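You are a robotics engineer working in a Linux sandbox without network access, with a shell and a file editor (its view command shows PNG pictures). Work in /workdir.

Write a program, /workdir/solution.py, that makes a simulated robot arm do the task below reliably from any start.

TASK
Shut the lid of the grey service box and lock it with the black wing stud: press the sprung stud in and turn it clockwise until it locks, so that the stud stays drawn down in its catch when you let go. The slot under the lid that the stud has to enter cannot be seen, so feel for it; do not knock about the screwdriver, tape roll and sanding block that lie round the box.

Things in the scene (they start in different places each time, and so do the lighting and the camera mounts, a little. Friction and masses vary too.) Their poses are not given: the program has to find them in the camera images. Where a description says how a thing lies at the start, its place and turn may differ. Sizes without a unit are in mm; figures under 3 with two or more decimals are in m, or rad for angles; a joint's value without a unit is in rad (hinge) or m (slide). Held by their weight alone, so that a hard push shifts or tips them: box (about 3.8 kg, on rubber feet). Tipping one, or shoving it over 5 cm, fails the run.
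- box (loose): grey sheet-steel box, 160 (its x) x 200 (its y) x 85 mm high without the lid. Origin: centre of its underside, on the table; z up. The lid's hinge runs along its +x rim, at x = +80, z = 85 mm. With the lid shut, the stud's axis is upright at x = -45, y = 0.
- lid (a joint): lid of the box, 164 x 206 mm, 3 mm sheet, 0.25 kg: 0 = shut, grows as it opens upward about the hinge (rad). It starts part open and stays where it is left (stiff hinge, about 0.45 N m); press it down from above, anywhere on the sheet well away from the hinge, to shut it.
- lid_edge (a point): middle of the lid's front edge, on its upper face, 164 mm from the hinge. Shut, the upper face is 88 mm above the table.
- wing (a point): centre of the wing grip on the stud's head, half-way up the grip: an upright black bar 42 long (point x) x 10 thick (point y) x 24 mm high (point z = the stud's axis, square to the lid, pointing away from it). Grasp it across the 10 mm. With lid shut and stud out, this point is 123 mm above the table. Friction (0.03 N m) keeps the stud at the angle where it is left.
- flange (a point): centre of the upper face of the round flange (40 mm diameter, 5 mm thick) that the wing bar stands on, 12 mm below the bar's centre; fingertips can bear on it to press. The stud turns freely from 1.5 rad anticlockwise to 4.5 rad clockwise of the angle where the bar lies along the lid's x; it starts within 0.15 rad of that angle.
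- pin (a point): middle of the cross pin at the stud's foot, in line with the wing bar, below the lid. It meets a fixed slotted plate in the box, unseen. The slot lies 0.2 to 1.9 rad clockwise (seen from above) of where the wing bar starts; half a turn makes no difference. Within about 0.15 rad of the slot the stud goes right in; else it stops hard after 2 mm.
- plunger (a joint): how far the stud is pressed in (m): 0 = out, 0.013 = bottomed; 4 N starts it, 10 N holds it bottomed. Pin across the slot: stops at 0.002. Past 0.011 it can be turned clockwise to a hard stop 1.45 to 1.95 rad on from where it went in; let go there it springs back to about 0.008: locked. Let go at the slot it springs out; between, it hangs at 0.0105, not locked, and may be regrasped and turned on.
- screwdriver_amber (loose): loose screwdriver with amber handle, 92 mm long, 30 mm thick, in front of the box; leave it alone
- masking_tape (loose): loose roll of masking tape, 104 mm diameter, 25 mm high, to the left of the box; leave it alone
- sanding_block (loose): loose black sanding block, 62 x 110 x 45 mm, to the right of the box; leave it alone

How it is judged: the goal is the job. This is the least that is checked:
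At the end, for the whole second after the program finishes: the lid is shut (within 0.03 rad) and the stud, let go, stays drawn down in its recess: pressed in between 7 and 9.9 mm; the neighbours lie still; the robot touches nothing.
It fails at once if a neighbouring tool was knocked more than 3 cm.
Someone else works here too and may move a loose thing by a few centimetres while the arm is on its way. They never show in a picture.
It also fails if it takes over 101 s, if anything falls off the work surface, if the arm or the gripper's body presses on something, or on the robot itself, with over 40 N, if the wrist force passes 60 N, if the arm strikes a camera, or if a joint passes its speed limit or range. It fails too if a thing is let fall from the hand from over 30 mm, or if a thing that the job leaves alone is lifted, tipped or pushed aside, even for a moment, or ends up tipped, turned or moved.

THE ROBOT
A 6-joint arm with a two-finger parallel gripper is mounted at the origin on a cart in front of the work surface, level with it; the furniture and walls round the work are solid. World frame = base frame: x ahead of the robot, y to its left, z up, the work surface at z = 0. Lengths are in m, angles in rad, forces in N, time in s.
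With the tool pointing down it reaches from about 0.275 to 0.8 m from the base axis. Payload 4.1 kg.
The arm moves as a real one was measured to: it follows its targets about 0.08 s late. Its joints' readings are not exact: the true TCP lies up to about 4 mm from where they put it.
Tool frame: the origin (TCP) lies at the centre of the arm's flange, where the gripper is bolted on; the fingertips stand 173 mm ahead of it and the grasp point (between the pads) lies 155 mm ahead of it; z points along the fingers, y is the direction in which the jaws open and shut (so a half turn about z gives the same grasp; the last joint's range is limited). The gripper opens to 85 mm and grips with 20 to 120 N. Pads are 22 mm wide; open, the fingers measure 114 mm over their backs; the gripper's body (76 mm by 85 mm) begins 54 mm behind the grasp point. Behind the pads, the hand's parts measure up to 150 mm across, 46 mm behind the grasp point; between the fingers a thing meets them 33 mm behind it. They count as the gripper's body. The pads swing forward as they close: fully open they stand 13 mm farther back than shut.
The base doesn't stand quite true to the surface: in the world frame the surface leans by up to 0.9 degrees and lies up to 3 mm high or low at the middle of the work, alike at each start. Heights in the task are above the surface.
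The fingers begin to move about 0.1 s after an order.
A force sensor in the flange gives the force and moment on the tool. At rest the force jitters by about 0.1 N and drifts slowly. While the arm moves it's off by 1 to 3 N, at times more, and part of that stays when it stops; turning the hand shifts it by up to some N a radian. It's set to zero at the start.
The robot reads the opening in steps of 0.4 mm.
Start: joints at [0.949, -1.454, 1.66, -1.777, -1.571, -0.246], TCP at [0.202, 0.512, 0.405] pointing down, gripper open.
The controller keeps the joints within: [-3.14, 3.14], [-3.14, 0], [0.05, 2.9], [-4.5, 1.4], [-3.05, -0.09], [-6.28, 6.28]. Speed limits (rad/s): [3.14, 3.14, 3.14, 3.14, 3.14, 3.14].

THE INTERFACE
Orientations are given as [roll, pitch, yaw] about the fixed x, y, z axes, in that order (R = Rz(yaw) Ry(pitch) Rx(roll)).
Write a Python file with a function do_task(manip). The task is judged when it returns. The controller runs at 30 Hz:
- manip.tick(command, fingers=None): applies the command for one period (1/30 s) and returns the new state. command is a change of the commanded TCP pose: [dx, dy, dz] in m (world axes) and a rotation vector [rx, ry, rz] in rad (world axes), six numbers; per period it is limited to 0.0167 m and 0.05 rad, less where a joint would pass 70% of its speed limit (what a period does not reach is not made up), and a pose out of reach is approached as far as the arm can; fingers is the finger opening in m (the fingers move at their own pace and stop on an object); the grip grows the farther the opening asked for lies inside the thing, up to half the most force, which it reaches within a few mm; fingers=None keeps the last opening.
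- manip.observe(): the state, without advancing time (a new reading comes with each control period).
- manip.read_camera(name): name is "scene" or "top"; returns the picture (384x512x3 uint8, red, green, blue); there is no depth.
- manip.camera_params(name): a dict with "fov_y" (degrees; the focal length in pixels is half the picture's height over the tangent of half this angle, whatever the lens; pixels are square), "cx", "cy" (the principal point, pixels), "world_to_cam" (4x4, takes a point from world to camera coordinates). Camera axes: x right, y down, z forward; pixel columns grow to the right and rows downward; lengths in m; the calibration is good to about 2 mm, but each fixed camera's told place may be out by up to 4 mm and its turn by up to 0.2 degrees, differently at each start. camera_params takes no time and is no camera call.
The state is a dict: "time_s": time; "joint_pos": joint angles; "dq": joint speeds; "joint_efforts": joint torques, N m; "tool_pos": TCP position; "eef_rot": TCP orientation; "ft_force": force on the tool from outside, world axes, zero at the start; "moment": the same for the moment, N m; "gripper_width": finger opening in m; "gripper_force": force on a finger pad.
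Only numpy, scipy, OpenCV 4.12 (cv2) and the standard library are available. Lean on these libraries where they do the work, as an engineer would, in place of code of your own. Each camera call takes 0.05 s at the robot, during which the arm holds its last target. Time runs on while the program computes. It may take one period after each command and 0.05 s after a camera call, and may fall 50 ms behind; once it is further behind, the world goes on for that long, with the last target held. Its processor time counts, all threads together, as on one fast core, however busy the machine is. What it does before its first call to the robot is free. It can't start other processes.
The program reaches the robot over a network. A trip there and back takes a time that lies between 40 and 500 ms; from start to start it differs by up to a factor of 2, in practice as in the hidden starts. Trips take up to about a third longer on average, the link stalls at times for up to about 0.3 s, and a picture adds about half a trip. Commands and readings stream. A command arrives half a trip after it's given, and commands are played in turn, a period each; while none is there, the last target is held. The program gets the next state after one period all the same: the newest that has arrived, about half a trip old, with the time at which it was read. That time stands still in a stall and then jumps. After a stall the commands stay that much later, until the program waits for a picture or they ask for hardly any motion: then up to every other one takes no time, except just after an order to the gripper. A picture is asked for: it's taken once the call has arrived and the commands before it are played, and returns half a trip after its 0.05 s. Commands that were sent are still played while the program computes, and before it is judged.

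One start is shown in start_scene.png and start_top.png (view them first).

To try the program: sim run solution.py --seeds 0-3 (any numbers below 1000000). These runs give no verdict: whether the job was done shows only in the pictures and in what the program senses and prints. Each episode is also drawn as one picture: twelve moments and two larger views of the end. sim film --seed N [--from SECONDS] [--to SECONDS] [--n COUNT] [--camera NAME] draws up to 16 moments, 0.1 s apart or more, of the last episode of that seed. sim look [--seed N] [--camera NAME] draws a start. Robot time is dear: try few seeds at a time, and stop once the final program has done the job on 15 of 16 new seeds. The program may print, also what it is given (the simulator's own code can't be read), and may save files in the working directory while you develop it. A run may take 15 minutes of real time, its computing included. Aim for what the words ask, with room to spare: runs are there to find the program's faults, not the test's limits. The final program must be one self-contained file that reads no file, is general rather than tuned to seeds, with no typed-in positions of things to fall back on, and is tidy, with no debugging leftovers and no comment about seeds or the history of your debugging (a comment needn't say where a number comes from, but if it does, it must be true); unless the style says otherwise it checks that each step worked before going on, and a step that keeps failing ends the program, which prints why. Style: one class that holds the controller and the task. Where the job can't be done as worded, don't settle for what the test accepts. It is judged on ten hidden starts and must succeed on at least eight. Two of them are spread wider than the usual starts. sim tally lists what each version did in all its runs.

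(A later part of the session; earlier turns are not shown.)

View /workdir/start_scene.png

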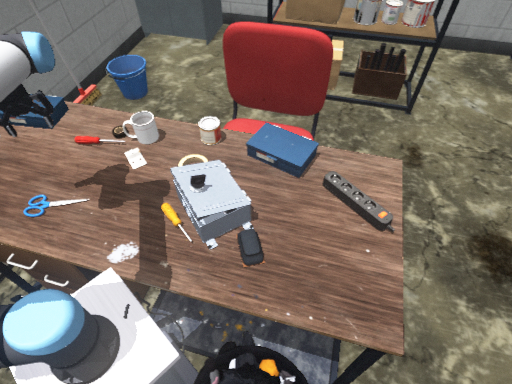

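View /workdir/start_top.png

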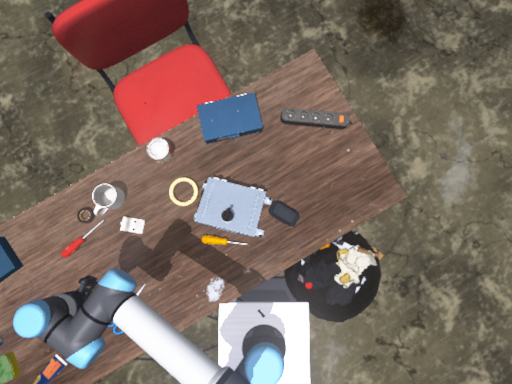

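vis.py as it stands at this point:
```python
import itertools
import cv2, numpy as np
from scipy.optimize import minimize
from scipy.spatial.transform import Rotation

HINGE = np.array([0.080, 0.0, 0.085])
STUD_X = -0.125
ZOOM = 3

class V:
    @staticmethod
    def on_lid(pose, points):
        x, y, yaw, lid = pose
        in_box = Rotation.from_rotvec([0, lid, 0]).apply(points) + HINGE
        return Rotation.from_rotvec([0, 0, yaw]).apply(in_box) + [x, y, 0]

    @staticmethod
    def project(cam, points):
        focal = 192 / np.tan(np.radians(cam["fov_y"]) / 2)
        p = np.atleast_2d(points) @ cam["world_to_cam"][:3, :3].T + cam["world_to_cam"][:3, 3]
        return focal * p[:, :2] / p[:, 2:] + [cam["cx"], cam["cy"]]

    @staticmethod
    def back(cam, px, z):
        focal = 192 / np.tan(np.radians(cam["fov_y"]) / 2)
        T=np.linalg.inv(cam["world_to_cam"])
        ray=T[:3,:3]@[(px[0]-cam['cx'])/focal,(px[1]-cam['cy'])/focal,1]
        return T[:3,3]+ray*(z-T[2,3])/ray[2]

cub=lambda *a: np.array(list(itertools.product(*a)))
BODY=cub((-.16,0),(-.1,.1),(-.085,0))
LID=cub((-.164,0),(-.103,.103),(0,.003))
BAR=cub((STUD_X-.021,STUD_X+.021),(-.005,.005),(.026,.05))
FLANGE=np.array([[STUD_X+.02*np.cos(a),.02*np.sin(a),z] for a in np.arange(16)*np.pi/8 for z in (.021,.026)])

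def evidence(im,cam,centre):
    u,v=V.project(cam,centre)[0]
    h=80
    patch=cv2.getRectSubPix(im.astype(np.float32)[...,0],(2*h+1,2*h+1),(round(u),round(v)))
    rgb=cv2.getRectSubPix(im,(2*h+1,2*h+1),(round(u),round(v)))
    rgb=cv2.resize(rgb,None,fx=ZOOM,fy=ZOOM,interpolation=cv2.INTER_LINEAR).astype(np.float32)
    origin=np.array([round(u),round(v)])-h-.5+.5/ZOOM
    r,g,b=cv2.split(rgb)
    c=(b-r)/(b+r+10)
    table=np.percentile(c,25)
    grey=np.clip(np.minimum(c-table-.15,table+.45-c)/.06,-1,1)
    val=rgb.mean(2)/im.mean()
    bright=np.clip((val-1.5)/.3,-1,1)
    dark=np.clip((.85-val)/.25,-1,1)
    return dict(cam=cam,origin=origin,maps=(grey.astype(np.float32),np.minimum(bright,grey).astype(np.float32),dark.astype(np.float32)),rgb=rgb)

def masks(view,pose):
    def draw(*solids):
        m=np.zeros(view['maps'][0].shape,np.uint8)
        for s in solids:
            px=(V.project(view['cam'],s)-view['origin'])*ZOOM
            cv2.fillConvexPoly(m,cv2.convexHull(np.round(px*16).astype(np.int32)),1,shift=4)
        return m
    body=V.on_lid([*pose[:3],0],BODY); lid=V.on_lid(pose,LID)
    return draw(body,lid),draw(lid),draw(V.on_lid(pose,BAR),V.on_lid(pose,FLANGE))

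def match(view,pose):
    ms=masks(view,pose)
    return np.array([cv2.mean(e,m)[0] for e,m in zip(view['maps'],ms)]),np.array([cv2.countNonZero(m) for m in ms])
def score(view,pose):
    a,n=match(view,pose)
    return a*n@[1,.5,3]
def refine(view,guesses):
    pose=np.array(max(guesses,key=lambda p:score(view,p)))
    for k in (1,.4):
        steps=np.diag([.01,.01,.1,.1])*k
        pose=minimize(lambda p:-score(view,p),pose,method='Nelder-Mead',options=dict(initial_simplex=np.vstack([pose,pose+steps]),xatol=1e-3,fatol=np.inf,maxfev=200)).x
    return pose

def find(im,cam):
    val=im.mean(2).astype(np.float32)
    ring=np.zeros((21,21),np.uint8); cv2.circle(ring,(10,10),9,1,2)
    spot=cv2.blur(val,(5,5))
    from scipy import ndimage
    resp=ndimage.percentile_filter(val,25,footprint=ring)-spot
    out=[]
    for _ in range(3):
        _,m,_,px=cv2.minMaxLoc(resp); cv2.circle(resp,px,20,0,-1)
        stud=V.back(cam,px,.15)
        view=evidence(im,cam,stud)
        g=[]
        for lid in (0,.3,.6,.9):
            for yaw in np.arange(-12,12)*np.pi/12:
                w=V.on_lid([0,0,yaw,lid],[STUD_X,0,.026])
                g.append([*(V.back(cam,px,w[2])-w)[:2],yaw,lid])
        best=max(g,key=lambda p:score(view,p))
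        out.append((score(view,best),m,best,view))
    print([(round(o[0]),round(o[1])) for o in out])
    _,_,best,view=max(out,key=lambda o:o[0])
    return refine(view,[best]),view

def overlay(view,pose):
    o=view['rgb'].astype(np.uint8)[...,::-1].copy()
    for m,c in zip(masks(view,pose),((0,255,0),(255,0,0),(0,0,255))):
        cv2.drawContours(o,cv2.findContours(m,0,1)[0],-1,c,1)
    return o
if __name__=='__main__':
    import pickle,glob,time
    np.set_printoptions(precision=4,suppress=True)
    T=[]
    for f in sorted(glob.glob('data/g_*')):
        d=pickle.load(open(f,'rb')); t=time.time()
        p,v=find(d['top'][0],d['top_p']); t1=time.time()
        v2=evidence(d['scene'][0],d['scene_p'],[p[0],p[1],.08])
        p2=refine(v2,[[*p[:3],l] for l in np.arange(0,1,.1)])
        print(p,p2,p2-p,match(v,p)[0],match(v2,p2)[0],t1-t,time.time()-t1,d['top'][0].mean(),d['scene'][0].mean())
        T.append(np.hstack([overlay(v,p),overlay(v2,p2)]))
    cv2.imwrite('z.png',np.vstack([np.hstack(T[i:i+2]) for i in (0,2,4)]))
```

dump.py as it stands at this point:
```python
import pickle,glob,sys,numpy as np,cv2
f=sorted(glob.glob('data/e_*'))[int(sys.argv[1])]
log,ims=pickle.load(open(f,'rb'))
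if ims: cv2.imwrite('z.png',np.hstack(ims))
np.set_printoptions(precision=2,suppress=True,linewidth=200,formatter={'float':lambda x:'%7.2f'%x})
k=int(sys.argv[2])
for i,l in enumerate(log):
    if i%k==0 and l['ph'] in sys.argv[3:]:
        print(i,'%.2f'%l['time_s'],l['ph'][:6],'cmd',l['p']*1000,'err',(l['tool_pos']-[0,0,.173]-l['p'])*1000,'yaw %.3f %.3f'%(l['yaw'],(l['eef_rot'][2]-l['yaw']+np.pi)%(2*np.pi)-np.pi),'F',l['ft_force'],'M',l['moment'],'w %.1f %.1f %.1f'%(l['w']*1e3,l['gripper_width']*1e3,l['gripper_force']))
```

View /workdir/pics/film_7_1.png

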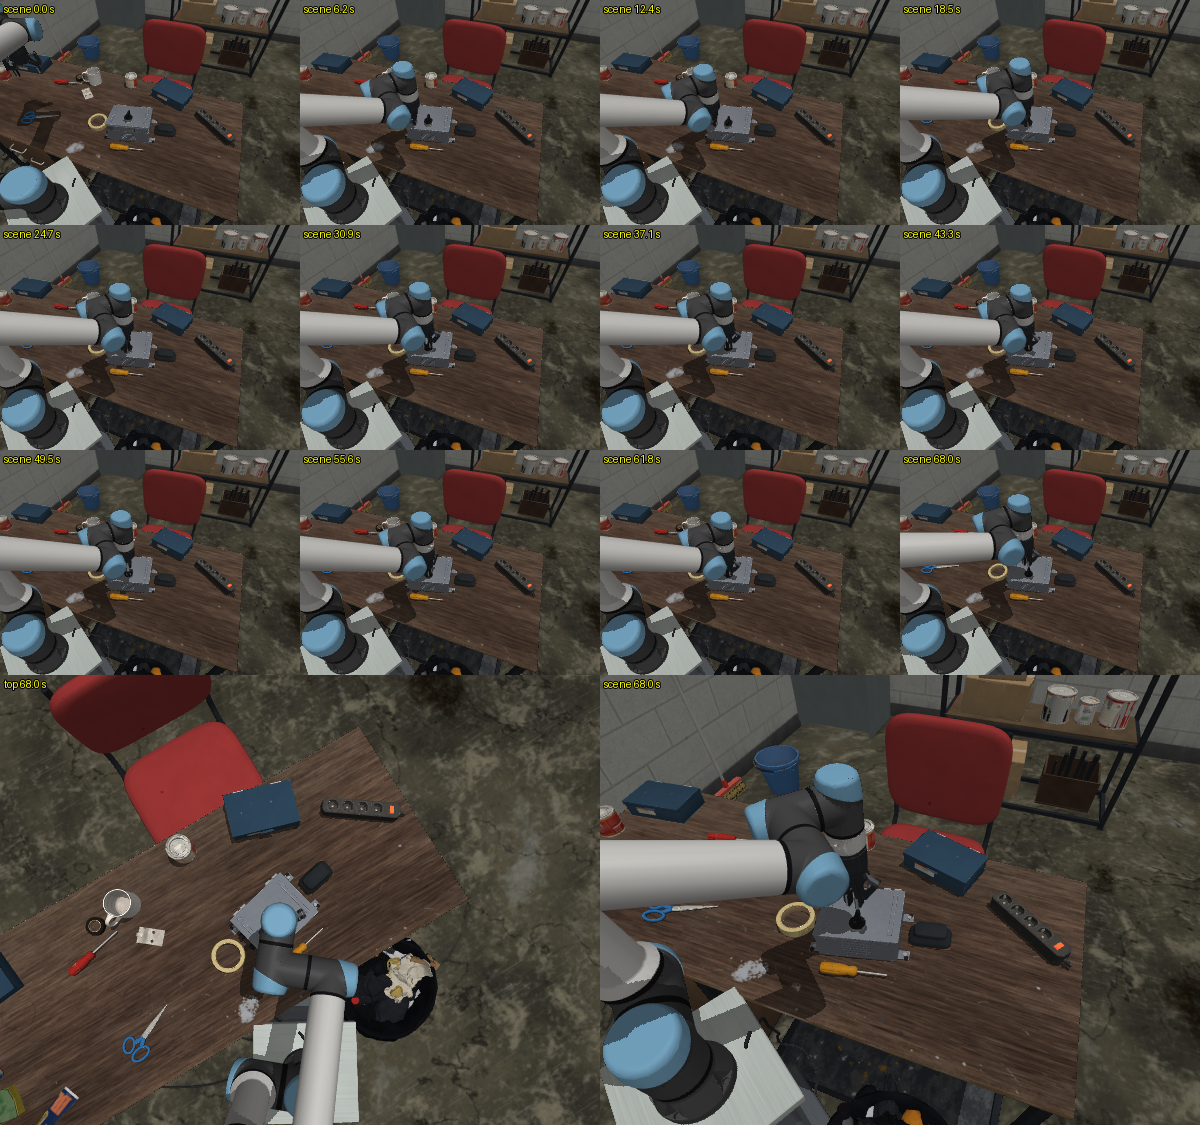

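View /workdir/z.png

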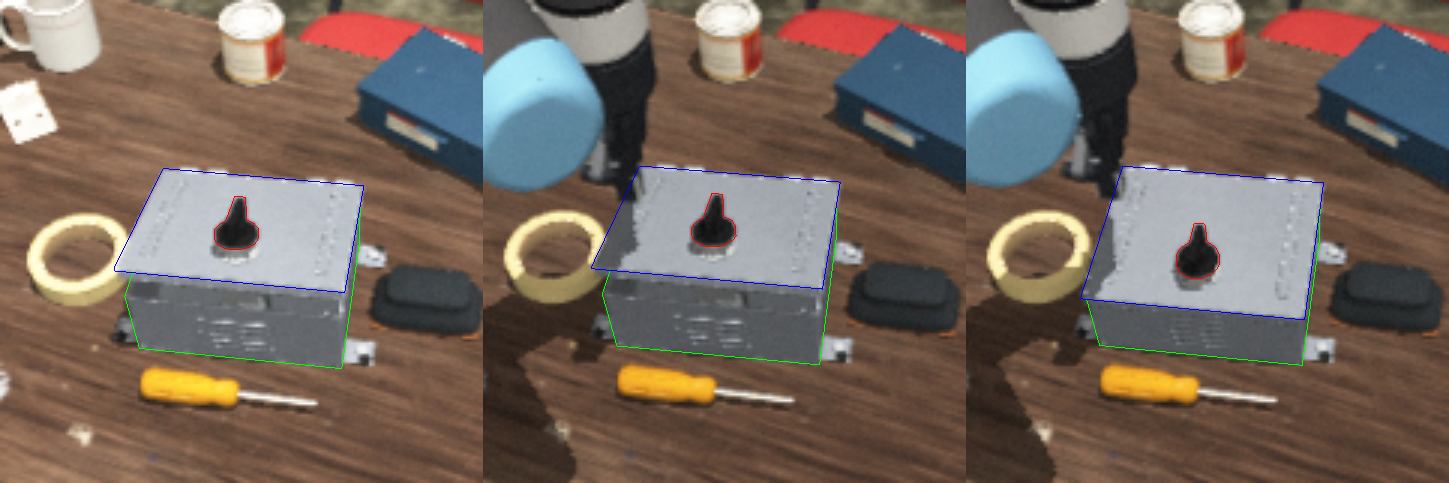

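```bash
cd /workdir; cat > solution.py <<'E'
"""Shut the lid of the service box and lock it with the wing stud.

The cameras place the box to a few millimetres by fitting its outline; all that
is finer (lid height, stud axis, slot, end stop, catch) is found by touch.
The hand points straight down throughout.  Units: m, rad, N, s.
A box pose is (x, y, yaw, lid angle).  Clockwise from above is falling yaw.
"""
from itertools import product

import cv2
import numpy as np
from scipy.ndimage import percentile_filter
from scipy.optimize import minimize
from scipy.spatial.transform import Rotation

# Box.  Solids and points are in the lid's frame, whose origin is on the hinge.
HINGE = np.array([0.080, 0.0, 0.085])
STUD_X = -0.125
BAR_LENGTH, BAR_THICKNESS = 0.042, 0.010
BODY = np.array(list(product((-0.160, 0.0), (-0.100, 0.100), (-0.085, 0.0))))
LID = np.array(list(product((-0.164, 0.0), (-0.103, 0.103), (0.0, 0.003))))
BAR = np.array(list(product((STUD_X - 0.021, STUD_X + 0.021), (-0.005, 0.005), (0.026, 0.050))))
FLANGE = np.array([(STUD_X + 0.020 * np.cos(a), 0.020 * np.sin(a), z)
                   for a in np.arange(16) * np.pi / 8 for z in (0.021, 0.026)])
FLANGE_CENTRE = np.array([STUD_X, 0.0, 0.026])
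PUSH_SPOT = np.array([-0.135, 0.060, 0.003])
FLANGE_OVER_LID = 0.023

# Stud.  Turns are clockwise from where the bar lies along the lid's x.
STROKE = 0.013
SPRING_OUT, SPRING_BOTTOMED = 4.0, 10.0
LAST_SLOT_TURN = 2.25
LAST_STOP_TURN = 4.3

# Robot.
PERIOD = 1 / 30
TIP_LENGTH = 0.173
DH_TABLE = ((0.163, 0.0, np.pi / 2), (0.0, -0.425, 0.0), (0.0, -0.392, 0.0),
            (0.134, 0.0, np.pi / 2), (0.100, 0.0, -np.pi / 2), (0.100, 0.0, 0.0))
ARM_RADIUS, HAND_RADIUS = 0.075, 0.045
PRESS_STIFFNESS, PINCH_STIFFNESS = 18e3, 8e3
FORCE_LIMIT = 40.0
TIME_LIMIT = 95.0
TRIES = 3

# Pictures are fitted in a window of this half size (pixels), enlarged by ZOOM.
WINDOW, ZOOM = 80, 3


class Fault(Exception):
    """A step did not have the effect it should have."""


class BoxLocker:
    """The arm's controller and the task it carries out."""

    def __init__(self, manip):
        self.manip = manip
        self.state = manip.observe()
        # Commanded fingertip position, hand yaw (not wrapped) and finger opening.
        self.tip = self.state["tool_pos"] - [0, 0, TIP_LENGTH]
        self.yaw = self.state["eef_rot"][2]
        self.opening = self.state["gripper_width"]
        self.home = self.tip.copy()
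        self.force_zero = np.zeros(3)
        self.box = None
        self.camera_shift = {}
        self.flange_z = None
        self.start_yaw = None
        self.slot_yaw = None

    # ------------------------------------------------------------------ task

    def run(self):
        try:
            self.attempt(self.reach_stud, recover=self.go_home)
            self.attempt(self.lock_stud, recover=self.reset_grasp)
            outcome = "Done: the lid is shut and the stud is locked."
        except (Fault, TimeoutError) as reason:
            outcome = f"Gave up: {reason}."
        self.withdraw()
        print(outcome)

    def attempt(self, stage, recover):
        for tries_left in reversed(range(TRIES)):
            try:
                return stage()
            except Fault as fault:
                if not tries_left:
                    raise
                print(f"Trying again: {fault}.")
                recover()

    def reach_stud(self):
        self.find_box()
        self.shut_lid()
        self.centre_on_wing()

    def shut_lid(self):
        """Push the lid down along its arc with the shut fingertips."""
        clear_z = self.on_lid(self.box, np.vstack([LID, BAR]))[:, 2].max() + 0.04
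        self.set_opening(0.0)
        self.move([*self.push_point(self.box[3])[:2], max(clear_z, self.tip[2])],
                  self.bar_yaw() + np.pi / 2)
        self.track_box()
        self.hover(lambda: self.push_point(self.box[3] + 0.25))
        self.tare()
        for angle in np.arange(self.box[3] + 0.25, 0.08, -0.008):
            self.step(self.push_point(angle) - self.tip)
            if self.load() > 12.0:
                raise Fault("the lid met something before it was shut")
        self.settle()
        if not self.press(lambda: 6.0, floor=self.push_point(0.0)[2] - 0.012, speed=0.003):
            raise Fault("the fingertips did not find the lid")
        self.flange_z = self.contact_z() + FLANGE_OVER_LID
        self.move([*self.tip[:2], self.flange_z + 0.06])
        self.box[3] = 0.0
        self.track_box()
        if self.box[3] > 0.1:
            raise Fault("the lid is still open")

    def centre_on_wing(self):
        """Put the hand's axis on the stud's by pinching the bar both ways."""
        self.box[3] = 0.0
        axis = self.on_lid(self.box, FLANGE_CENTRE)[:2]
        self.set_opening(BAR_LENGTH + 0.024)
        self.move([*axis, self.flange_z + 0.04], self.bar_yaw() + np.pi / 2)
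        self.move([*axis, self.flange_z + 0.005], speed=0.04)
        self.pinch(BAR_LENGTH)
        self.set_opening(BAR_LENGTH + 0.014)
        self.settle()
        self.start_yaw = self.yaw - np.pi / 2
        self.move(self.tip, self.start_yaw)
        self.set_opening(BAR_THICKNESS + 0.024)
        self.pinch(BAR_THICKNESS)

    def pinch(self, size):
        """Close gently on the bar, giving way sideways until both pads touch it."""
        across = np.array([np.sin(self.yaw), -np.cos(self.yaw), 0.0])
        self.tare()
        for _ in range(4):
            self.creep(lambda: abs(self.force() @ across) > 2.5 or self.state["gripper_force"] > 4.0,
                       close=0.007, duration=(self.opening - size + 0.002) / 0.007)
            push = self.settle() @ across
            gap = self.state["gripper_width"] - size
            if gap < -0.002 or self.state["gripper_force"] < 0.5:
                break
            offset = push / PINCH_STIFFNESS
            gripped = gap < 0.0015 and self.state["gripper_force"] > abs(push) / 2 + 2.0
            if not gripped:
                offset += np.sign(push) * max(gap, 0.0) / 2
            self.move(self.tip + offset * across, speed=0.01)
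            if gripped:
                return
            self.settle(0.3)
        raise Fault("the wing bar is not between the fingers")

    def lock_stud(self):
        self.enter_slot()
        self.turn_to_stop()
        self.let_go_and_check()

    def enter_slot(self):
        """Press the pin on the plate and turn until it drops through the slot."""
        self.set_opening(BAR_THICKNESS + 0.002)
        self.tare()
        self.press_stud()
        self.set_opening(BAR_THICKNESS - 0.001)
        self.settle(0.3)
        while self.depth() < 0.0105:
            self.slot_yaw = None
            self.bear(self.spring() + 10.0)
            torque_zero = self.torque()
            turn_left = self.yaw - (self.start_yaw - LAST_SLOT_TURN)
            if not self.creep(lambda: self.load() < self.spring() + 4.0 or self.torque() > torque_zero + 0.3,
                              turn=0.35, duration=turn_left / 0.35):
                raise Fault("the slot was not found")
            # The load already eases as the pin rides over the slot's edge, short of its middle.
            turn_left = self.yaw - (self.felt_yaw() - 0.27)
            self.creep(lambda: self.torque() > torque_zero + 0.3, turn=0.35, duration=turn_left / 0.35)
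            self.settle(0.3)
            self.press_stud()
        self.flange_z = self.contact_z() + STROKE
        self.bear(SPRING_BOTTOMED + 2.0)
        if self.slot_yaw is None:
            self.slot_yaw = self.yaw

    def press_stud(self):
        """Press the stud in until it meets something harder than its spring."""
        if not self.press(lambda: self.spring() + 5.0, floor=self.flange_z - STROKE - 0.004, speed=0.0025):
            raise Fault("the stud met no stop when pressed")

    def turn_to_stop(self):
        """Turn the bottomed stud clockwise: briskly at first, slowly where the stop can be."""
        torque_zero = self.torque()

        def stopped():
            return self.torque() > torque_zero + 0.25

        for end_yaw, speed in ((self.slot_yaw - 1.25, 0.5), (self.start_yaw - LAST_STOP_TURN, 0.18)):
            if self.creep(stopped, turn=speed, duration=(self.yaw - end_yaw) / speed):
                self.move(self.tip, self.felt_yaw())
                return
            torque_zero = self.torque()
        raise Fault("the stud did not reach its end stop")

    def let_go_and_check(self):
        """Let the stud rise on the fingertips; locked, it leaves them at a depth of 8 mm."""
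        self.set_opening(BAR_THICKNESS + 0.005)
        self.settle(0.3)
        loads = []
        for depth in (0.0093, 0.0063):
            self.move([*self.tip[:2], self.flange_z - depth], speed=0.004)
            loads.append(self.settle()[2])
        if loads[0] - loads[1] < 3.5:
            raise Fault("the stud does not rest in its catch")

    def reset_grasp(self):
        """Lift off the flange with the bar still between the pads; rewind a failed search."""
        self.set_opening(BAR_THICKNESS + 0.002)
        self.settle(0.3)
        self.move([*self.tip[:2], self.flange_z + 0.003], speed=0.01)
        if self.slot_yaw is None:
            self.move(self.tip, self.start_yaw)

    def go_home(self):
        self.withdraw()
        self.move([*self.tip[:2], max(self.tip[2], self.home[2])])
        self.move([*self.home[:2], self.tip[2]])
        self.settle()

    def withdraw(self):
        """Open the fingers clear of the bar and rise."""
        self.set_opening(self.opening + 0.012)
        for _ in range(12):
            self.send()
        self.move(self.tip + [0, 0, 0.08], speed=0.08, guarded=False)
        for _ in range(12):
            self.send()

    def hover(self, target):
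        """Go to target() and look again, following the box if it has been moved."""
        for _ in range(4):
            goal = target()
            self.move([*goal[:2], max(goal[2], self.tip[2])], self.bar_yaw() + np.pi / 2)
            self.move(goal, speed=0.12)
            self.track_box()
            if np.linalg.norm(target() - goal) < 0.008:
                return self.move(target())
            self.move(self.tip + [0, 0, 0.06])
        raise Fault("the box does not stay in one place")

    def push_point(self, lid_angle):
        return self.on_lid([*self.box[:3], lid_angle], PUSH_SPOT)

    def bar_yaw(self):
        """The hand yaw along the lid's x that leaves the last joint room for the whole turn."""
        lowest = np.arctan2(self.box[1], self.box[0]) - 1.3
        return lowest + (self.box[2] - lowest) % np.pi

    def depth(self):
        return self.flange_z - self.contact_z()

    def spring(self):
        return np.interp(self.flange_z - self.felt_z(), (0.0, STROKE), (SPRING_OUT, SPRING_BOTTOMED))

    # ------------------------------------------------------ motion and touch

    def send(self, shift=(0.0, 0.0, 0.0), turn=0.0):
        self.state = self.manip.tick([*shift, 0.0, 0.0, turn], self.opening)
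        self.tip = self.tip + shift
        self.yaw += turn

    def step(self, shift=(0.0, 0.0, 0.0), turn=0.0):
        """One period of motion; under a dangerous load only rising is allowed."""
        if self.state["time_s"] > TIME_LIMIT:
            raise TimeoutError("out of time")
        if np.linalg.norm(self.force()) > FORCE_LIMIT and shift[2] <= 0.0:
            raise Fault("the force on the hand is too high")
        self.send(shift, turn)

    def set_opening(self, opening):
        self.opening = float(np.clip(opening, 0.0, 0.085))

    def move(self, tip, yaw=None, speed=0.22, guarded=True):
        """Move in a straight line, easing in and out; speed is the mean speed."""
        shift = np.asarray(tip) - self.tip
        turn = 0.0 if yaw is None else yaw - self.yaw
        distance = np.linalg.norm(shift)
        duration = max(distance / speed, 2.5 * np.sqrt(distance), abs(turn) / 0.75, 3 * PERIOD)
        phase = np.linspace(0.0, np.pi, int(np.ceil(duration / PERIOD)) + 1)
        for share in -np.diff(np.cos(phase)) / 2:
            (self.step if guarded else self.send)(shift * share, turn * share)

    def creep(self, until, duration, sink=0.0, turn=0.0, close=0.0):
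        """Sink, turn clockwise or close at a steady rate; True as soon as until() holds.

        The commands wait whenever they run too far ahead of the readings, so a slow
        or stalled link cannot drive the hand much past a contact.
        """
        periods = round(duration / PERIOD)
        while periods > 0:
            if until():
                return True
            ahead = (sink and self.felt_z() - self.tip[2] > 0.0015
                     or turn and self.felt_yaw() - self.yaw > 0.04 + 0.3 * turn
                     or close and self.state["gripper_width"] - self.opening > 0.0035)
            if ahead:
                self.step()
                continue
            self.set_opening(self.opening - close * PERIOD)
            self.step((0.0, 0.0, -sink * PERIOD), -turn * PERIOD)
            periods -= 1
        return until()

    def press(self, limit, floor, speed):
        """Sink until the load, at rest, passes limit(); False if floor is reached first."""
        while self.tip[2] > floor + speed * PERIOD:
            self.creep(lambda: self.load() > limit(), sink=speed, duration=(self.tip[2] - floor) / speed)
            if self.settle()[2] > limit():
                return True
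        return False

    def bear(self, load):
        """Change the load on a hard contact to the one given."""
        self.move(self.tip + [0, 0, (self.load() - load) / PRESS_STIFFNESS])
        self.settle(0.3)

    def settle(self, wait=0.4):
        """Hold until the commands under way have taken effect; return the mean force."""
        end = self.state["time_s"] + wait
        while self.state["time_s"] < end:
            self.step()
        forces = []
        for _ in range(4):
            self.step()
            forces.append(self.force())
        return np.mean(forces, axis=0)

    def tare(self):
        self.force_zero = self.force_zero + self.settle()

    def force(self):
        return self.state["ft_force"] - self.force_zero

    def load(self):
        return self.force()[2]

    def torque(self):
        """Moment about the vertical; it rises when a clockwise turn is resisted."""
        return self.state["moment"][2]

    def felt_z(self):
        return self.state["tool_pos"][2] - TIP_LENGTH

    def felt_yaw(self):
        return self.yaw + (self.state["eef_rot"][2] - self.yaw + np.pi) % (2 * np.pi) - np.pi

    def contact_z(self):
        """Height of what the fingertips rest on, allowing for the give of arm and hand."""
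        return self.tip[2] + self.load() / PRESS_STIFFNESS

    # ---------------------------------------------------------------- vision

    def find_box(self):
        """Search the top picture for the box, then confirm it in the scene picture."""
        top, scene = self.picture("top"), self.picture("scene")
        candidates = []
        for pixel in self.dark_spots(top):
            view = self.view(top, self.at_height(top, pixel, 0.1))
            guesses = []
            for yaw, lid in product(np.arange(-12, 12) * np.pi / 12, (0.0, 0.3, 0.6, 0.9)):
                stud = self.on_lid([0.0, 0.0, yaw, lid], FLANGE_CENTRE)
                guesses.append([*(self.at_height(top, pixel, stud[2]) - stud)[:2], yaw, lid])
            from_top = self.fit([view], guesses)
            side = self.view(scene, [*from_top[:2], 0.1])
            from_scene = self.fit([side], [[*from_top[:3], lid] for lid in np.arange(10) / 10])
            if (np.all(np.abs(from_top - from_scene) < (0.02, 0.02, 0.1, 0.2))
                    and self.fits([view], from_top) and self.fits([side], from_scene)):
                self.box = np.append((from_top + from_scene)[:3] / 2, from_scene[3])
                half = (from_top - from_scene) / 2 * (1, 1, 0, 0)
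                self.camera_shift = {"top": half, "scene": -half}
                return
        raise Fault("the box is not to be seen")

    def track_box(self):
        """Fit the box again near its last pose, with whatever the arm leaves in sight."""
        self.settle(0.1)
        views = [self.view(self.picture(name), [*self.box[:2], 0.1], shift)
                 for name, shift in self.camera_shift.items()]
        grid = np.arange(-4, 5) * 0.015
        pose = self.fit(views, [self.box + (dx, dy, 0, 0) for dx, dy in product(grid, grid)])
        if not self.fits(views, pose):
            raise Fault("the box was lost from sight")
        self.box = pose

    def picture(self, name):
        image = self.manip.read_camera(name)
        self.state = self.manip.observe()
        params = self.manip.camera_params(name)
        return {"image": image, "pose": np.asarray(params["world_to_cam"]),
                "centre": np.array([params["cx"], params["cy"]]),
                "focal": image.shape[0] / 2 / np.tan(np.radians(params["fov_y"]) / 2)}

    def dark_spots(self, picture):
        """Yield the pixels within reach that look most like a black stud on a pale lid."""
        value = picture["image"].mean(axis=2, dtype=np.float32)
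        ring = cv2.circle(np.zeros((21, 21), np.uint8), (10, 10), 9, 1)
        contrast = percentile_filter(value, 30, footprint=ring) - cv2.blur(value, (5, 5))
        for _ in range(6):
            pixel = cv2.minMaxLoc(contrast)[3]
            cv2.circle(contrast, pixel, 15, 0, -1)
            if 0.25 < np.linalg.norm(self.at_height(picture, pixel, 0.1)[:2]) < 0.85:
                yield pixel

    def view(self, picture, centre, shift=0.0):
        """Rate the pixels round a point from -1 to 1 as box, lid and stud; 0 behind the arm."""
        middle = np.round(self.project(picture, centre)[0])
        patch = cv2.getRectSubPix(picture["image"], (2 * WINDOW + 1,) * 2, tuple(middle))
        patch = cv2.resize(patch, None, fx=ZOOM, fy=ZOOM).astype(np.float32)
        view = dict(picture, shift=shift, origin=middle - WINDOW - 0.5 + 0.5 / ZOOM)

        view["seen"] = seen = np.ones(patch.shape[:2], np.uint8)
        for point, radius in self.arm_spheres():
            distance = (picture["pose"] @ [*point, 1.0])[2]
            pixel = (self.project(picture, point)[0] - view["origin"]) * ZOOM
            if distance > radius:
                cv2.circle(seen, np.round(pixel).astype(int).tolist(),
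                           round(ZOOM * picture["focal"] * radius / distance), 0, -1)

        # Grey steel is bluer than the wooden table in light and in shadow alike.
        red, _, blue = cv2.split(patch)
        blueness = (blue - red) / (blue + red + 10)
        blueness -= np.percentile(blueness, 20)
        value = patch.mean(axis=2) / picture["image"].mean()
        grey = np.minimum(blueness - 0.15, 0.45 - blueness) / 0.06
        pale = np.minimum((value - 1.5) / 0.3, grey)
        black = (0.85 - value) / 0.25
        view["ratings"] = [np.clip(r, -1, 1).astype(np.float32) * seen for r in (grey, pale, black)]
        return view

    def arm_spheres(self):
        """Spheres that cover the arm from the elbow to the fingertips."""
        frame = np.diag([-1.0, -1.0, 1.0, 1.0])
        joints = []
        for angle, (offset, length, twist) in zip(self.state["joint_pos"], DH_TABLE):
            link = np.eye(4)
            link[:3, :3] = Rotation.from_euler("ZX", [angle, twist]).as_matrix()
            link[:3, 3] = length * np.cos(angle), length * np.sin(angle), offset
            frame = frame @ link
            joints.append(frame[:3, 3])
        spheres = [(point, ARM_RADIUS) for start, end in zip(joints[1:], joints[2:])
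                   for point in np.linspace(start, end, 12)]
        return spheres + [(joints[-1] + along * frame[:3, 2], HAND_RADIUS)
                          for along in np.linspace(0.0, TIP_LENGTH - 0.02, 8)]

    def fit(self, views, guesses):
        """The box pose that best explains the views, polished from the best guess."""
        def cost(pose):
            return -sum(self.tally(view["ratings"], self.outlines(view, pose)) @ (1.0, 0.5, 3.0)
                        for view in views)

        pose = np.array(min(guesses, key=cost))
        for scale in (1.0, 0.4):
            simplex = np.vstack([pose, pose + scale * np.diag([0.01, 0.01, 0.1, 0.1])])
            pose = minimize(cost, pose, method="Nelder-Mead",
                            options={"initial_simplex": simplex, "xatol": 1e-3,
                                     "fatol": np.inf, "maxfev": 200}).x
        return pose

    def fits(self, views, pose):
        """Whether enough of the box is in sight at this pose, and looks like the box."""
        rating, seen, whole = np.zeros((3, 3))
        for view in views:
            masks = self.outlines(view, pose)
            rating += self.tally(view["ratings"], masks)
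            seen += self.tally([view["seen"]] * 3, masks)
            whole += [cv2.countNonZero(mask) for mask in masks]
        return seen[0] > 0.15 * whole[0] and rating[0] > 0.85 * seen[0] and rating[2] >= -0.1 * whole[2]

    def outlines(self, view, pose):
        """Masks of the whole box, its lid and its stud as the view would show them."""
        def draw(*solids):
            mask = np.zeros_like(view["seen"])
            for corners in solids:
                pixels = (self.project(view, corners) - view["origin"]) * ZOOM
                cv2.fillConvexPoly(mask, cv2.convexHull(np.round(pixels * 16).astype(np.int32)), 1, shift=4)
            return mask

        pose = np.add(pose, view["shift"])
        lid = self.on_lid(pose, LID)
        return (draw(self.on_lid([*pose[:3], 0.0], BODY), lid), draw(lid),
                draw(self.on_lid(pose, BAR), self.on_lid(pose, FLANGE)))

    @staticmethod
    def tally(maps, masks):
        return np.array([cv2.mean(values, mask)[0] * cv2.countNonZero(mask)
                         for values, mask in zip(maps, masks)])

    @staticmethod
    def on_lid(pose, points):
        """World position of points given in the lid's frame."""
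        x, y, yaw, lid = pose
        in_box = Rotation.from_rotvec([0.0, lid, 0.0]).apply(points) + HINGE
        return Rotation.from_rotvec([0.0, 0.0, yaw]).apply(in_box) + [x, y, 0.0]

    @staticmethod
    def project(picture, points):
        local = np.atleast_2d(points) @ picture["pose"][:3, :3].T + picture["pose"][:3, 3]
        return picture["focal"] * local[:, :2] / local[:, 2:] + picture["centre"]

    @staticmethod
    def at_height(picture, pixel, z):
        """The point at height z that is seen at a pixel."""
        camera = np.linalg.inv(picture["pose"])
        ray = camera[:3, :3] @ [*(pixel - picture["centre"]) / picture["focal"], 1.0]
        return camera[:3, 3] + ray * (z - camera[2, 3]) / ray[2]


def do_task(manip):
    BoxLocker(manip).run()
E
sed -i '/^        candidates = \[\]$/d' solution.py
cat > devtail.py <<'E'

import pickle as _pk, time as _tm
def do_task(manip):
    np.set_printoptions(precision=4,suppress=True,linewidth=200)
    log=[];pics=[];fits=[];ph=['']
    class M:
        def __getattr__(s,n): return getattr(manip,n)
        def read_camera(s,n):
            im=manip.read_camera(n); pics.append((n,im,manip.camera_params(n),manip.observe())); return im
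    class D(BoxLocker):
        def send(s,*a):
            super().send(*a); log.append(dict(s.state,p=s.tip,yaw=s.yaw,w=s.opening,ph=ph[-1],fz=s.flange_z,f0=s.force_zero))
        def fits(s,views,pose):
            fits.append((len(pics),pose,[v['shift'] for v in views])); return super().fits(views,pose)
    def wrap(n):
        def f(s,*a):
            ph.append(n); i=len(log); p0=s.tip.copy()
            try: return getattr(BoxLocker,n)(s,*a)
            finally:
                ph.pop(); L=log[i:]
                pk=max([np.linalg.norm(l['ft_force']-l['f0']) for l in L]+[0])
                x=''
                if n in('find_box','track_box'): x=s.box
                if n=='find_box': x=(s.box,s.camera_shift.get('top'))
                if n=='pinch': x='moved %.1f mm'%(1e3*np.linalg.norm(s.tip-p0))
                if n=='shut_lid' and s.flange_z: x='lid z %.4f'%(s.flange_z-.023)
                if n=='press_stud': x='depth %.1f turn %.2f'%(1e3*s.depth(),s.start_yaw-s.yaw)
                if n=='turn_to_stop': x='turn %.2f from slot %.2f Mz %.2f..%.2f'%(s.start_yaw-s.yaw,s.slot_yaw-s.yaw,min(l['moment'][2] for l in L),max(l['moment'][2] for l in L))
                if n=='let_go_and_check':
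                    fe=L[-1]['ft_force'][2]; on=[l for l in L if l['ft_force'][2]-fe>2.5]
                    x='leaves at %.1f'%(1e3*(s.flange_z-on[-1]['tool_pos'][2]+.173)) if on else 'none'
                print('%5.1f %-16s peak %4.1f'%(s.state['time_s'],n,pk),x)
        setattr(D,n,f)
    for n in 'find_box track_box shut_lid pinch press_stud enter_slot turn_to_stop let_go_and_check withdraw'.split(): wrap(n)
    try: D(M()).run()
    finally:
        name='data/r_%d.pkl'%_tm.time_ns(); _pk.dump((log,pics,fits),open(name,'wb')); print(name)
E
cat > dump.py <<'E'
import pickle,glob,sys,numpy as np
log=pickle.load(open(sys.argv[1],'rb'))[0]
np.set_printoptions(linewidth=200,formatter={'float':lambda x:'%6.2f'%x})
k=int(sys.argv[2]);t0,t1=map(float,sys.argv[3:5])
for i,l in enumerate(log):
    if i%k==0 and t0<=l['time_s']<=t1:
        e=(l['eef_rot'][2]-l['yaw']+np.pi)%(2*np.pi)-np.pi
        print('%.2f'%l['time_s'],l['ph'][:6],'z %.2f %.2f'%(l['p'][2]*1e3,l['tool_pos'][2]*1e3-173),'yaw %.3f %.3f'%(l['yaw'],l['yaw']+e),'F',l['ft_force']-l['f0'],'Mz %.2f'%l['moment'][2],'w %.1f %.1f %.1f'%(l['w']*1e3,l['gripper_width']*1e3,l['gripper_force']))
E
cat > overlay.py <<'E'
import pickle,sys,numpy as np,cv2
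from solution import *
rows=[]
for f in sys.argv[1:]:
    log,pics,fits=pickle.load(open(f,'rb'))
    row=[]
    for n,pose,sh in fits:
        if len(sh)<2: continue
        col=[]
        for (name,im,par,st),s in zip(pics[n-2:n],sh):
            class M:
                observe=staticmethod(lambda:st); read_camera=staticmethod(lambda n:im); camera_params=staticmethod(lambda n:par)
            b=BoxLocker(M); v=b.view(b.picture(name),[*pose[:2],.1],s)
            mid=np.round(b.project(v,[*pose[:2],.1])[0])
            o=cv2.resize(cv2.getRectSubPix(im,(161,161),tuple(mid)),None,fx=3,fy=3)[...,::-1].copy()
            for m,c in zip((*b.outlines(v,pose),1-v['seen']),((0,255,0),(255,0,0),(0,0,255),(0,255,255))):
                cv2.drawContours(o,cv2.findContours(m,1,1)[0],-1,c,1)
            col.append(o[75:-75,75:-75])
        row.append(np.hstack(col))
    row=(row+[np.zeros_like(row[0])]*3)[:3]
    rows.append(np.hstack(row))
cv2.imwrite('z.png',np.vstack(rows))
E
cat solution.py devtail.py > dev.py; sim run dev.py --seeds 2-4
```

```text
seed 2: ran (61.73 s, 1.39 s of it while the program computed)
  peaks (forces smoothed over 0.04 s; joint_speed as a share of its limit): {'wrist_N': 25.97, 'joint_speed': 0.37}
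  printed:
      0.5 find_box         peak  0.0 (array([0.5157, 0.0484, 0.0812, 0.5043]), array([ 0.003 , -0.0019, -0.    ,  0.    ]))
      4.0 track_box        peak  1.2 [0.5162 0.0481 0.0951 0.5272]
      6.1 track_box        peak  2.0 [0.5161 0.048  0.095  0.5215]
     16.4 track_box        peak  1.2 [ 0.5166  0.0485  0.0784 -0.0168]
     16.4 shut_lid         peak 19.8 lid z 0.0881
     25.3 pinch            peak  9.9 moved 1.9 mm
     34.1 pinch            peak  9.2 moved 4.2 mm
     38.6 press_stud       peak 23.0 depth 2.3 turn -0.00
     48.6 press_stud       peak 27.0 depth 13.2 turn 1.18
     49.2 enter_slot       peak 27.0 
     55.0 turn_to_stop     peak 15.5 turn 2.96 from slot 1.78 Mz -0.00..0.43
     58.4 let_go_and_check peak 13.7 leaves at 8.0
     60.2 withdraw         peak  5.2 
    Done: the lid is shut and the stud is locked.
    data/r_1799216071769060621.pkl
seed 3: ran (58.73 s, 1.44 s of it while the program computed)
  peaks (forces smoothed over 0.04 s; joint_speed as a share of its limit): {'wrist_N': 21.54, 'joint_speed': 0.37}
  printed:
      0.5 find_box         peak  0.0 (array([ 0.6098, -0.1184, -0.1369,  0.2775]), array([ 0.0001, -0.0021, -0.    ,  0.    ]))
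      4.9 track_box        peak  0.9 [ 0.6093 -0.1184 -0.1342  0.279 ]
      7.0 track_box        peak  1.6 [ 0.6092 -0.1179 -0.1382  0.2888]
     16.2 track_box        peak  1.5 [ 0.6096 -0.1182 -0.1425 -0.0107]
     16.2 shut_lid         peak 18.4 lid z 0.0884
     24.0 pinch            peak  8.1 moved 1.5 mm
     32.6 pinch            peak  5.8 moved 1.5 mm
     37.0 press_stud       peak 16.0 depth 2.2 turn -0.00
     45.6 press_stud       peak 22.2 depth 13.2 turn 0.74
     46.1 enter_slot       peak 22.2 
     52.0 turn_to_stop     peak 16.7 turn 2.53 from slot 1.80 Mz 0.00..0.40
     55.5 let_go_and_check peak 16.3 leaves at 7.6
     57.3 withdraw         peak  5.0 
    Done: the lid is shut and the stud is locked.
    data/r_1799216064713195891.pkl
seed 4: ran (63.63 s, 1.32 s of it while the program computed)
  peaks (forces smoothed over 0.04 s; joint_speed as a share of its limit): {'wrist_N': 22.97, 'joint_speed': 0.37}
  printed:
      0.7 find_box         peak  0.0 (array([0.57  , 0.0217, 0.0723, 0.5046]), array([-0.0008, -0.0005, -0.    , -0.    ]))
      4.9 track_box        peak  3.4 [0.5697 0.0213 0.0806 0.5227]
      7.1 track_box        peak  2.6 [0.5696 0.0213 0.0808 0.5187]
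     17.7 track_box        peak  1.5 [ 0.57    0.021   0.078  -0.0045]
     17.7 shut_lid         peak 21.5 lid z 0.0883
     25.6 pinch            peak  7.8 moved 2.9 mm
     34.5 pinch            peak  6.5 moved 3.1 mm
     39.1 press_stud       peak 20.8 depth 2.4 turn -0.00
     50.0 press_stud       peak 20.9 depth 13.3 turn 1.46
     50.6 enter_slot       peak 22.3 
     56.9 turn_to_stop     peak 16.3 turn 3.26 from slot 1.80 Mz -0.08..0.36
     60.3 let_go_and_check peak 15.6 leaves at 7.5
     62.1 withdraw         peak 11.6 
    Done: the lid is shut and the stud is locked.
    data/r_1799216074486051994.pkl
seed 2 drawn, picture: /workdir/pics/film_10_2.png
seed 3 drawn, picture: /workdir/pics/film_10_3.png
seed 4 drawn, picture: /workdir/pics/film_10_4.png
3 run
```

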